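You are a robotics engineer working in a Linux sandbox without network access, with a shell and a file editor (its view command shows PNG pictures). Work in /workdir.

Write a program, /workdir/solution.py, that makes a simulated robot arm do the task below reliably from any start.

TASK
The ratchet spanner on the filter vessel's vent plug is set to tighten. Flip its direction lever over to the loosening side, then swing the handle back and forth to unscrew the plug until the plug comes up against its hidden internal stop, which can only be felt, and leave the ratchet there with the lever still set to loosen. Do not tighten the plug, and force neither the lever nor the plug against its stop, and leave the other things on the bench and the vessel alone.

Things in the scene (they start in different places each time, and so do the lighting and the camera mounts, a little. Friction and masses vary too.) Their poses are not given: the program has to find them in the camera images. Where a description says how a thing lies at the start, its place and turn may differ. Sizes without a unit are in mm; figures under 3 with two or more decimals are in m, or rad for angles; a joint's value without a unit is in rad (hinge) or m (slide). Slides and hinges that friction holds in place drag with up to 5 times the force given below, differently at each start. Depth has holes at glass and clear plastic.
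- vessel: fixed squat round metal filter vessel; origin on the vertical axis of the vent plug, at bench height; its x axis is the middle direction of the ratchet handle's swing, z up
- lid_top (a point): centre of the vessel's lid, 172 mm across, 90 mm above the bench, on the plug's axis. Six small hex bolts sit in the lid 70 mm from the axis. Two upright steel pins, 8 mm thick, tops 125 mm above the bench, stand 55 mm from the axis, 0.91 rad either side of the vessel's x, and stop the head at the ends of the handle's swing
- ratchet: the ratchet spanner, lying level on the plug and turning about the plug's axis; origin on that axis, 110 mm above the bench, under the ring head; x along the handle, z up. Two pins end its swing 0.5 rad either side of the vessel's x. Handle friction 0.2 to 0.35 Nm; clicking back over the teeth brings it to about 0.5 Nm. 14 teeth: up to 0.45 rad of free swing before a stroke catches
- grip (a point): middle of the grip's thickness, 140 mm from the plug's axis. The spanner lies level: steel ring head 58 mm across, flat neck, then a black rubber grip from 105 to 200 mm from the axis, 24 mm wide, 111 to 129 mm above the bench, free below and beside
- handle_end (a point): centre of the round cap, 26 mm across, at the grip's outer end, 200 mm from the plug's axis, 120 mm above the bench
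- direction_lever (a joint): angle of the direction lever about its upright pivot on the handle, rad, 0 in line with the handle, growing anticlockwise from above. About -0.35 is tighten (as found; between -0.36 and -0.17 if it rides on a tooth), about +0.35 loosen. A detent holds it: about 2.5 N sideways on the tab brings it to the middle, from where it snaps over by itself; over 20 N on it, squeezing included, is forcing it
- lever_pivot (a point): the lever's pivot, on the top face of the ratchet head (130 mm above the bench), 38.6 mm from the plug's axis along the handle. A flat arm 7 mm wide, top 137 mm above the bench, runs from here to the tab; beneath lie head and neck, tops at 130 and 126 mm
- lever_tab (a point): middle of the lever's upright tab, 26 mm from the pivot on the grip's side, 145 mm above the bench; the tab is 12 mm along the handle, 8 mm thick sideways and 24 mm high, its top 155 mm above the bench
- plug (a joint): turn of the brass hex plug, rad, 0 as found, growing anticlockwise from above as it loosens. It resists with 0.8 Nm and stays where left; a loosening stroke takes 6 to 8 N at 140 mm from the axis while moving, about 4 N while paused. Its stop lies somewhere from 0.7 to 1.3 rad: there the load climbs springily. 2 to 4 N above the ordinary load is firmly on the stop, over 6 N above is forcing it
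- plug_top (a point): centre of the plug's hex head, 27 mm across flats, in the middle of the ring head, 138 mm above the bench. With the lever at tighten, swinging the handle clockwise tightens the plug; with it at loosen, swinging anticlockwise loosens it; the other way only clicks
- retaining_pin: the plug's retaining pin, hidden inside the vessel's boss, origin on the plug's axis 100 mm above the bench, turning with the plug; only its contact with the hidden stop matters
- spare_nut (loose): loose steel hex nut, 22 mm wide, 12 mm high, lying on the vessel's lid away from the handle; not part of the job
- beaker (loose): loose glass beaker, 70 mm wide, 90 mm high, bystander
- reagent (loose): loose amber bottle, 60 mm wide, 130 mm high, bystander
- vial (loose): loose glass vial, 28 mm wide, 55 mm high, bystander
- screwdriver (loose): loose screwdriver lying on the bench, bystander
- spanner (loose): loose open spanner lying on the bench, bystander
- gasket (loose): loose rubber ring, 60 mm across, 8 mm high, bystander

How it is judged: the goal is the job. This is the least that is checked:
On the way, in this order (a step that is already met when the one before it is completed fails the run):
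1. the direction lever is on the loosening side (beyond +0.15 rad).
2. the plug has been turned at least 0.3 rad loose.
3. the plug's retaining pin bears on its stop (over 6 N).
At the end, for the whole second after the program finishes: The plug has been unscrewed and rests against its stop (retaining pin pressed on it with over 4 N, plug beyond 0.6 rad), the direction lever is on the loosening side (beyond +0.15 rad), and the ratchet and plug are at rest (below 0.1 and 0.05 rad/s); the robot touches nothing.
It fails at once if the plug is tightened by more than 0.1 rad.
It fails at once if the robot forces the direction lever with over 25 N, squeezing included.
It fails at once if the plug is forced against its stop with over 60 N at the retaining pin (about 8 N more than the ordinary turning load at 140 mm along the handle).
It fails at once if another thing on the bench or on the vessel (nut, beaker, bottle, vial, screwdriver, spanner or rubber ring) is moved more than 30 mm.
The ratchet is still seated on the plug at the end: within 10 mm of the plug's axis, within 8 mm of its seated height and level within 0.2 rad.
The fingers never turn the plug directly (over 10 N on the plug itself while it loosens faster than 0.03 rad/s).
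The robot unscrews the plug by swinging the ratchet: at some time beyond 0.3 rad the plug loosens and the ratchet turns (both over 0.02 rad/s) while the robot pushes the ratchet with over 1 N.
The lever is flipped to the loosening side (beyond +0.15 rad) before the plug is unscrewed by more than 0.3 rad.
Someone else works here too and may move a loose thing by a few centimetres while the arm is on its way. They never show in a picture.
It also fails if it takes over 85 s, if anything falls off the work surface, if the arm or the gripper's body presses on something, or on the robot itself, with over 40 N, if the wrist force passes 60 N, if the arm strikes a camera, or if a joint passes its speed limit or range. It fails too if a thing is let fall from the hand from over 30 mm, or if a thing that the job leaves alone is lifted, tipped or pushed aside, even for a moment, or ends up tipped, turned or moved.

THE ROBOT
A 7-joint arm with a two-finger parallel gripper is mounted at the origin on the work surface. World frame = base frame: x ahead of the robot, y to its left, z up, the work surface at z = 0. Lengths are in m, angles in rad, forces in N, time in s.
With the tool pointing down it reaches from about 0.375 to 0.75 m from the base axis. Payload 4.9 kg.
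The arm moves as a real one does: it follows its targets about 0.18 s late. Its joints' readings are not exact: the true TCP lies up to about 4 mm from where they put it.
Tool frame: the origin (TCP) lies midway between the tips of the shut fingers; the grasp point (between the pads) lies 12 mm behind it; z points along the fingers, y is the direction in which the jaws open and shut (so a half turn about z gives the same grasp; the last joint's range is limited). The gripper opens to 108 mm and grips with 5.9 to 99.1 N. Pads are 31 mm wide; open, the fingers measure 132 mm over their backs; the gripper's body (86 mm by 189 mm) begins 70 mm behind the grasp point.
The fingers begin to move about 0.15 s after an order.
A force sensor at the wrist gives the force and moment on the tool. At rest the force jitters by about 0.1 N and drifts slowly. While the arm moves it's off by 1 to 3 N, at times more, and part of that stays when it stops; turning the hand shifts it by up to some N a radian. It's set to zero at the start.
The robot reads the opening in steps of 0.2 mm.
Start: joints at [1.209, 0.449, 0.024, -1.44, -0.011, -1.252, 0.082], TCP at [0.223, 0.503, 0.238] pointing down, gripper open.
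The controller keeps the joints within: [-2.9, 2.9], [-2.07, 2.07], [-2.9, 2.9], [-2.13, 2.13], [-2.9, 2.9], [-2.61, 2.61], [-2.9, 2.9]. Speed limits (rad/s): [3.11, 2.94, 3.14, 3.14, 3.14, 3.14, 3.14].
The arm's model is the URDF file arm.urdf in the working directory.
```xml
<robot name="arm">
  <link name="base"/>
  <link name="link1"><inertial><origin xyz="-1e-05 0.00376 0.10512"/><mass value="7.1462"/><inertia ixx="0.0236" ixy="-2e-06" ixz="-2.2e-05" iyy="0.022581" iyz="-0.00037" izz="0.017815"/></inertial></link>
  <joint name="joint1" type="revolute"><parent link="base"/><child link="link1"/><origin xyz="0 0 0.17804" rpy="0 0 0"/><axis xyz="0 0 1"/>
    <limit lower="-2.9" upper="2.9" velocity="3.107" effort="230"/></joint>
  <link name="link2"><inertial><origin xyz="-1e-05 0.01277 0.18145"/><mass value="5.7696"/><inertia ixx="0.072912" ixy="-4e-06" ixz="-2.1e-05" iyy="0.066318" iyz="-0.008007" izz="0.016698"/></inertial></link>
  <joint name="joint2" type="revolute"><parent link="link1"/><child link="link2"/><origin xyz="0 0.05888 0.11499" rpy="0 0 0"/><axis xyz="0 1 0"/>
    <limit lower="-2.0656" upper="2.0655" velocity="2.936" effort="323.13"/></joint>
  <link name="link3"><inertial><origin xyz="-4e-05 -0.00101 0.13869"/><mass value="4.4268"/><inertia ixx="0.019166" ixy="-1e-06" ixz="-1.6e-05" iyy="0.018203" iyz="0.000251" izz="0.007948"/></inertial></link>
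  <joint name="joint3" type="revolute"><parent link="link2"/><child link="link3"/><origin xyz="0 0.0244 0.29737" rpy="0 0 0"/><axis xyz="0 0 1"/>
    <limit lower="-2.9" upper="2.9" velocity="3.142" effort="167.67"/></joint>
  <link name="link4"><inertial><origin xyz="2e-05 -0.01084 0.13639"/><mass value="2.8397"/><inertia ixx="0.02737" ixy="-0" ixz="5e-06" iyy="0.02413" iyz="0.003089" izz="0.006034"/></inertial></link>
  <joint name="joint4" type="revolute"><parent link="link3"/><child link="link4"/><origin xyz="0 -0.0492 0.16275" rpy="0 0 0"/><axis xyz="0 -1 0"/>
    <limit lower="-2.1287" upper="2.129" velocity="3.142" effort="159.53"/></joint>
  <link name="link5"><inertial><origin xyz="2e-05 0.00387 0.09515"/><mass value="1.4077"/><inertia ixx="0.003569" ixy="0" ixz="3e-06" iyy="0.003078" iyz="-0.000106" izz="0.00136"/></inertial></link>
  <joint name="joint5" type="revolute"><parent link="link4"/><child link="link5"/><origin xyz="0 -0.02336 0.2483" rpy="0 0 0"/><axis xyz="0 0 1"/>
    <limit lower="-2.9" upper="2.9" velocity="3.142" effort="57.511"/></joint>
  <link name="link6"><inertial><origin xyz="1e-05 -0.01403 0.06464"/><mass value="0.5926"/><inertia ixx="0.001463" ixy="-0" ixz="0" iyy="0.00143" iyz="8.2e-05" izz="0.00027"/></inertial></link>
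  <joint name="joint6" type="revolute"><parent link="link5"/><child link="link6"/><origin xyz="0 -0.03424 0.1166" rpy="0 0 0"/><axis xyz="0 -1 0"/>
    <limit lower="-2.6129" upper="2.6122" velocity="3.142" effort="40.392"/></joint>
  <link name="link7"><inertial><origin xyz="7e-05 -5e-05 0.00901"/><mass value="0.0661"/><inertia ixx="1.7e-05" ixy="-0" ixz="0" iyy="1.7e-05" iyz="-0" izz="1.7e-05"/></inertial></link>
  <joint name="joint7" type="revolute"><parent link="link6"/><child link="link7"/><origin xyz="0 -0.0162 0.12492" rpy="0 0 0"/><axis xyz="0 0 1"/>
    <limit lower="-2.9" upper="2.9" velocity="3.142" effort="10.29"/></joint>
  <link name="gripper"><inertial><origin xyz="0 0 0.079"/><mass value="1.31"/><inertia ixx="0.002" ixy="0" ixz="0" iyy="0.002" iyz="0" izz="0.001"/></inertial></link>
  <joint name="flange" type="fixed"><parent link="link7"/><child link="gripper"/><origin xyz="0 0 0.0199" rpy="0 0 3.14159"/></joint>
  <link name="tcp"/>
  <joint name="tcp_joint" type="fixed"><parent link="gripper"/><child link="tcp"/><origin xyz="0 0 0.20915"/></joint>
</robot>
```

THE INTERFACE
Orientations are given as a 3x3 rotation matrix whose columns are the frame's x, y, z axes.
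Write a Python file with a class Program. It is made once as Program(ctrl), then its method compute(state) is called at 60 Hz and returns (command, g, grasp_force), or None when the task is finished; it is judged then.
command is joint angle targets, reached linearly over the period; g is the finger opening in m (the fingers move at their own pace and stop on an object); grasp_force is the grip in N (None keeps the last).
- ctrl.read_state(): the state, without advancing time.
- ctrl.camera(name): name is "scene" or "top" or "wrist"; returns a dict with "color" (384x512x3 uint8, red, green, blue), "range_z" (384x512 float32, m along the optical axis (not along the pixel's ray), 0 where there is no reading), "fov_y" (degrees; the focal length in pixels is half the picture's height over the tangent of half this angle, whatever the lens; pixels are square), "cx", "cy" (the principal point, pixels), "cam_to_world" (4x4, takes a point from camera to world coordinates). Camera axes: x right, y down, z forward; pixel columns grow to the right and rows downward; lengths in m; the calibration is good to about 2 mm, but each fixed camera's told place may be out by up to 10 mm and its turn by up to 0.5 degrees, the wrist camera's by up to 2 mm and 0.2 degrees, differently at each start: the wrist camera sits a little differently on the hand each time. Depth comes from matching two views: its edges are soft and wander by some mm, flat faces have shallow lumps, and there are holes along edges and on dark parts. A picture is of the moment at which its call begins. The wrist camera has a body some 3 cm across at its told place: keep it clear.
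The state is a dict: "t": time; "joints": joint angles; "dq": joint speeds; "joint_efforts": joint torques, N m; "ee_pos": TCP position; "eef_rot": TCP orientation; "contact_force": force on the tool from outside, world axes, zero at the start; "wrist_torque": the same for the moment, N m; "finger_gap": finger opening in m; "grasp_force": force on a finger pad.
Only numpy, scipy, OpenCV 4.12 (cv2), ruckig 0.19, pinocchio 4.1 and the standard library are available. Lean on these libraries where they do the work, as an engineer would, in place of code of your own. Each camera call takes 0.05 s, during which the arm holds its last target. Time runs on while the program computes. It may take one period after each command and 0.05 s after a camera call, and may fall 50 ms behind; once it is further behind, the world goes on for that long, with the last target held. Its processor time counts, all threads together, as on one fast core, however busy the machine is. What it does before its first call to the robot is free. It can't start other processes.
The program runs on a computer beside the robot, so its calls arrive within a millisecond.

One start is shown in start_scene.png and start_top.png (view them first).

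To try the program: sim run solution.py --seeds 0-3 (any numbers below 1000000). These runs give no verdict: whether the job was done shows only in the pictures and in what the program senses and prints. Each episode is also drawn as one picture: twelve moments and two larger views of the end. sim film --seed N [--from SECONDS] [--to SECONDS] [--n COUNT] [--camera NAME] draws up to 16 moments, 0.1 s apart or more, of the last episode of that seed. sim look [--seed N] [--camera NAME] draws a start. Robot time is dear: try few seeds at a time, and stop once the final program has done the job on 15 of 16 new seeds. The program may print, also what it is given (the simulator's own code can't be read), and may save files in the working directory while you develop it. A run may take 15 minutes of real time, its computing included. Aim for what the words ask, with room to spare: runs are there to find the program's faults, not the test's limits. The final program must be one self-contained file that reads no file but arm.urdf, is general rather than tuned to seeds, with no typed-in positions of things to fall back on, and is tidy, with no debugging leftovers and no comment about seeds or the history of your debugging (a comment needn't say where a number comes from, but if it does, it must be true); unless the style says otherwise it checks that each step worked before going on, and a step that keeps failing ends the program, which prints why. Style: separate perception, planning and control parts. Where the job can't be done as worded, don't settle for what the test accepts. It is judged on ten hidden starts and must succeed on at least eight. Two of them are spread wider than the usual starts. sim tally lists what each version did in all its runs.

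View /workdir/start_scene.png

View /workdir/start_top.png

```bash
cd /workdir; ls -la; sim --help; cat arm.urdf | head -5; nproc; python -V
```

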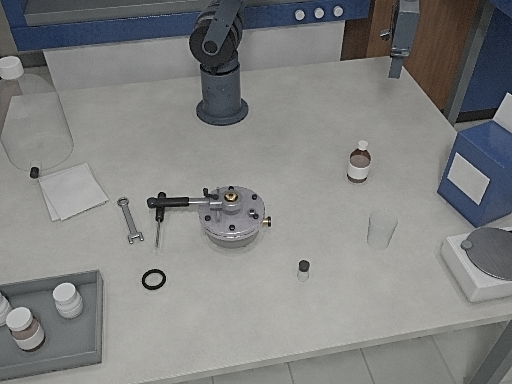

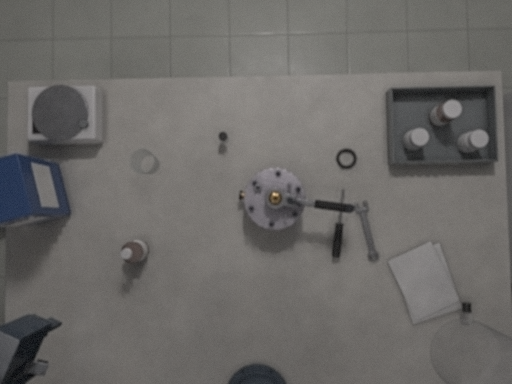

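```text
total 520
drwxr-xr-x  3 agent agent   4096 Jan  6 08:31 .
drwxr-xr-x 23 root  root    4096 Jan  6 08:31 ..
-rw-r--r--  1 agent agent   3480 Jan  1  1970 arm.urdf
drwxr-xr-x  2 agent agent   4096 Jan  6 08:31 pics
-rw-r--r--  1 agent agent 275044 Jan  1  1970 start_scene.png
-rw-r--r--  1 agent agent 236087 Jan  1  1970 start_top.png
usage: sim [-h] {run,look,film,tally} ...

positional arguments:
  {run,look,film,tally}

options:
  -h, --help            show this help message and exit
<robot name="arm">
  <link name="base"/>
  <link name="link1"><inertial><origin xyz="-1e-05 0.00376 0.10512"/><mass value="7.1462"/><inertia ixx="0.0236" ixy="-2e-06" ixz="-2.2e-05" iyy="0.022581" iyz="-0.00037" izz="0.017815"/></inertial></link>
  <joint name="joint1" type="revolute"><parent link="base"/><child link="link1"/><origin xyz="0 0 0.17804" rpy="0 0 0"/><axis xyz="0 0 1"/>
    <limit lower="-2.9" upper="2.9" velocity="3.107" effort="230"/></joint>
4
Python 3.13.15
```

```bash
cd /workdir; for c in run look film tally; do sim $c -h; done; ls pics; for s in 1 2 3 4 5 6; do sim look --seed $s --camera top; done; sim look --seed 1 --camera wrist; python -c "import matplotlib, PIL; print('ok')"
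```

```text
usage: sim run [-h] [--seeds SEEDS] [--film] program

positional arguments:
  program

options:
  -h, --help     show this help message and exit
  --seeds SEEDS
  --film
usage: sim look [-h] [--seed SEED] [--camera CAMERA]

options:
  -h, --help       show this help message and exit
  --seed SEED
  --camera CAMERA
usage: sim film [-h] [--seed SEED] [--from START] [--to STOP] [--n N]
                [--camera CAMERA]

options:
  -h, --help       show this help message and exit
  --seed SEED
  --from START
  --to STOP
  --n N
  --camera CAMERA
usage: sim tally [-h] [program]

positional arguments:
  program

options:
  -h, --help  show this help message and exit
picture: /workdir/pics/look_1.png
picture: /workdir/pics/look_2.png
picture: /workdir/pics/look_3.png
picture: /workdir/pics/look_4.png
picture: /workdir/pics/look_5.png
picture: /workdir/pics/look_6.png
picture: /workdir/pics/look_7.png
Traceback (most recent call last):
  File "<string>", line 1, in <module>
    import matplotlib, PIL; print('ok')
    ^^^^^^^^^^^^^^^^^^^^^^
ModuleNotFoundError: No module named 'matplotlib'
```

```bash
cd /workdir; python -c "
import cv2,numpy as np
im=[cv2.imread(f'pics/look_{i}.png') for i in range(1,8)]
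print([i.shape for i in im])
im=[cv2.resize(i,(512,384)) for i in im]+[np.zeros((384,512,3),np.uint8)]*2
cv2.imwrite('m.png',np.vstack([np.hstack(im[i:i+3]) for i in (0,3,6)]))"
```

View /workdir/m.png

```text
[(384, 512, 3), (384, 512, 3), (384, 512, 3), (384, 512, 3), (384, 512, 3), (384, 512, 3), (384, 512, 3)]
```

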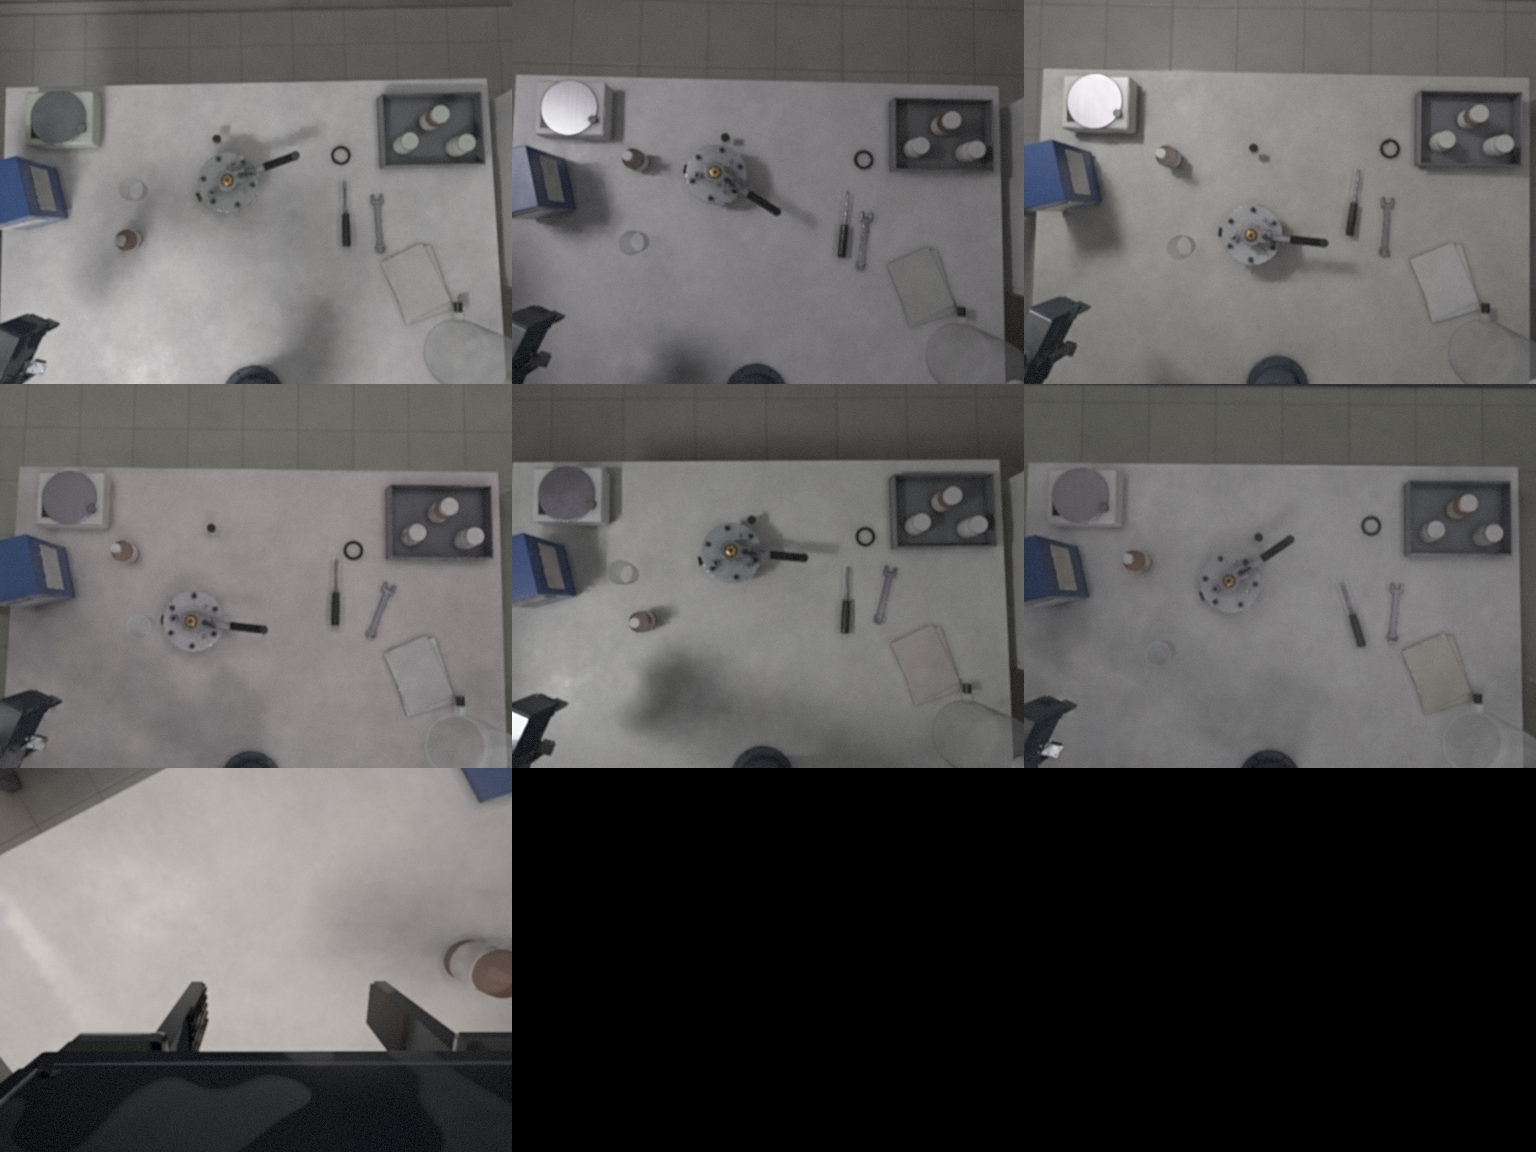

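```bash
cd /workdir; mkdir -p dev; cat > dev/grab.py <<'E'
import pickle,time,numpy as np
class Program:
    def __init__(s,c): s.c=c
    def compute(s,st):
        d={n:s.c.camera(n) for n in('top','scene','wrist')}; d['st']=st
        pickle.dump(d,open('/workdir/dev/g_%d.pkl'%(time.time()*10),'wb'))
        np.set_printoptions(precision=4,suppress=True)
        print(st)
        T=np.eye(4);T[:3,:3]=st['eef_rot'];T[:3,3]=st['ee_pos']
        print(np.linalg.inv(T)@d['wrist']['cam_to_world'])
        for n in('top','scene','wrist'): print(n,d[n]['fov_y'],d[n]['cx'],d[n]['cy'],d[n]['cam_to_world'][:3,3])
E
sim run dev/grab.py --seeds 0-2; ls dev
```

```text
seed 0: ran (1.45 s)
  peaks (forces smoothed over 0.04 s; joint_speed as a share of its limit): {'wrist_N': 0.02, 'joint_speed': 0.0}
  printed:
    {'t': 0.0, 'joints': array([ 1.2092,  0.4493,  0.0244, -1.4402, -0.0111, -1.2523,  0.0816]), 'dq': array([-0.0007, -0.0002, -0.0005, -0.0002, -0.0008,  0.0018,  0.0002]), 'joint_efforts': array([ -0.0191, -44.1   ,  -2.056 ,  16.4827,  -0.8658,  -0.0058,
             0.018 ]), 'ee_pos': array([0.2231, 0.5027, 0.2384]), 'eef_rot': array([[ 0.4058,  0.914 , -0.0001],
           [ 0.914 , -0.4058, -0.0001],
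           [-0.0002, -0.0001, -1.    ]]), 'contact_force': array([0., 0., 0.]), 'wrist_torque': array([-0.0017, -0.0011, -0.0025]), 'grasp_force': 0.0, 'finger_gap': 0.10753599999999999}
    [[-0.0003 -0.9641 -0.2655  0.0824]
     [ 1.     -0.0003 -0.0003 -0.0229]
     [ 0.0002 -0.2655  0.9641 -0.1879]
     [ 0.      0.      0.      1.    ]]
    top 49.32321867140795 253.415015757532 196.12783291692747 [ 0.5133 -0.0159  1.2476]
    scene 42.41179656436636 250.45052382237392 194.41484929210617 [ 1.4579 -0.1826  1.0067]
    wrist 64.95081670108388 255.06654824585567 190.30301556815226 [0.2357 0.5873 0.4263]
seed 1: ran (1.45 s)
  peaks (forces smoothed over 0.04 s; joint_speed as a share of its limit): {'wrist_N': 0.02, 'joint_speed': 0.0}
  printed:
    {'t': 0.0, 'joints': array([ 1.2092,  0.4493,  0.0243, -1.4402, -0.0111, -1.2523,  0.0816]), 'dq': array([-0.0006,  0.0001,  0.0008,  0.0004, -0.0007,  0.0013,  0.0004]), 'joint_efforts': array([ -0.0165, -44.0803,  -2.0466,  16.5061,  -0.8483,   0.0017,
             0.0177]), 'ee_pos': array([0.2231, 0.5027, 0.2384]), 'eef_rot': array([[ 0.4057,  0.914 , -0.0001],
           [ 0.914 , -0.4057, -0.0001],
           [-0.0002, -0.0001, -1.    ]]), 'contact_force': array([0., 0., 0.]), 'wrist_torque': array([ 0.0025, -0.0056,  0.0017]), 'grasp_force': 0.0, 'finger_gap': 0.10753599999999999}
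    [[-0.0003 -0.9641 -0.2655  0.0824]
     [ 1.     -0.0003 -0.0003 -0.0229]
     [ 0.0002 -0.2655  0.9641 -0.1879]
     [ 0.      0.      0.      1.    ]]
    top 49.32321867140795 253.415015757532 196.12783291692747 [ 0.4908 -0.0038  1.2655]
    scene 42.41179656436636 250.45052382237392 194.41484929210617 [ 1.4624 -0.2029  0.9645]
    wrist 64.95081670108388 255.06654824585567 190.30301556815226 [0.2357 0.5873 0.4263]
seed 2: ran (1.45 s)
  peaks (forces smoothed over 0.04 s; joint_speed as a share of its limit): {'wrist_N': 0.02, 'joint_speed': 0.0}
  printed:
    {'t': 0.0, 'joints': array([ 1.2092,  0.4493,  0.0244, -1.4402, -0.0111, -1.2523,  0.0816]), 'dq': array([ 0.0004,  0.0004,  0.0005, -0.0007, -0.0008,  0.0009,  0.0002]), 'joint_efforts': array([ -0.0195, -44.0984,  -2.076 ,  16.4825,  -0.8604,  -0.0045,
            -0.0032]), 'ee_pos': array([0.2231, 0.5027, 0.2384]), 'eef_rot': array([[ 0.4057,  0.914 , -0.0001],
           [ 0.914 , -0.4057, -0.0001],
           [-0.0002, -0.0001, -1.    ]]), 'contact_force': array([0., 0., 0.]), 'wrist_torque': array([ 0.0006,  0.0032, -0.0018]), 'grasp_force': 0.0, 'finger_gap': 0.10753599999999999}
    [[-0.0003 -0.9641 -0.2655  0.0824]
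     [ 1.     -0.0003 -0.0003 -0.0229]
     [ 0.0002 -0.2655  0.9641 -0.1879]
     [ 0.      0.      0.      1.    ]]
    top 49.32321867140795 253.415015757532 196.12783291692747 [0.5057 0.0113 1.2753]
    scene 42.41179656436636 250.45052382237392 194.41484929210617 [ 1.4759 -0.1732  0.9885]
    wrist 64.95081670108388 255.06654824585567 190.30301556815226 [0.2357 0.5873 0.4263]
3 run
g_17992244315.pkl
g_17992244320.pkl
grab.py
```

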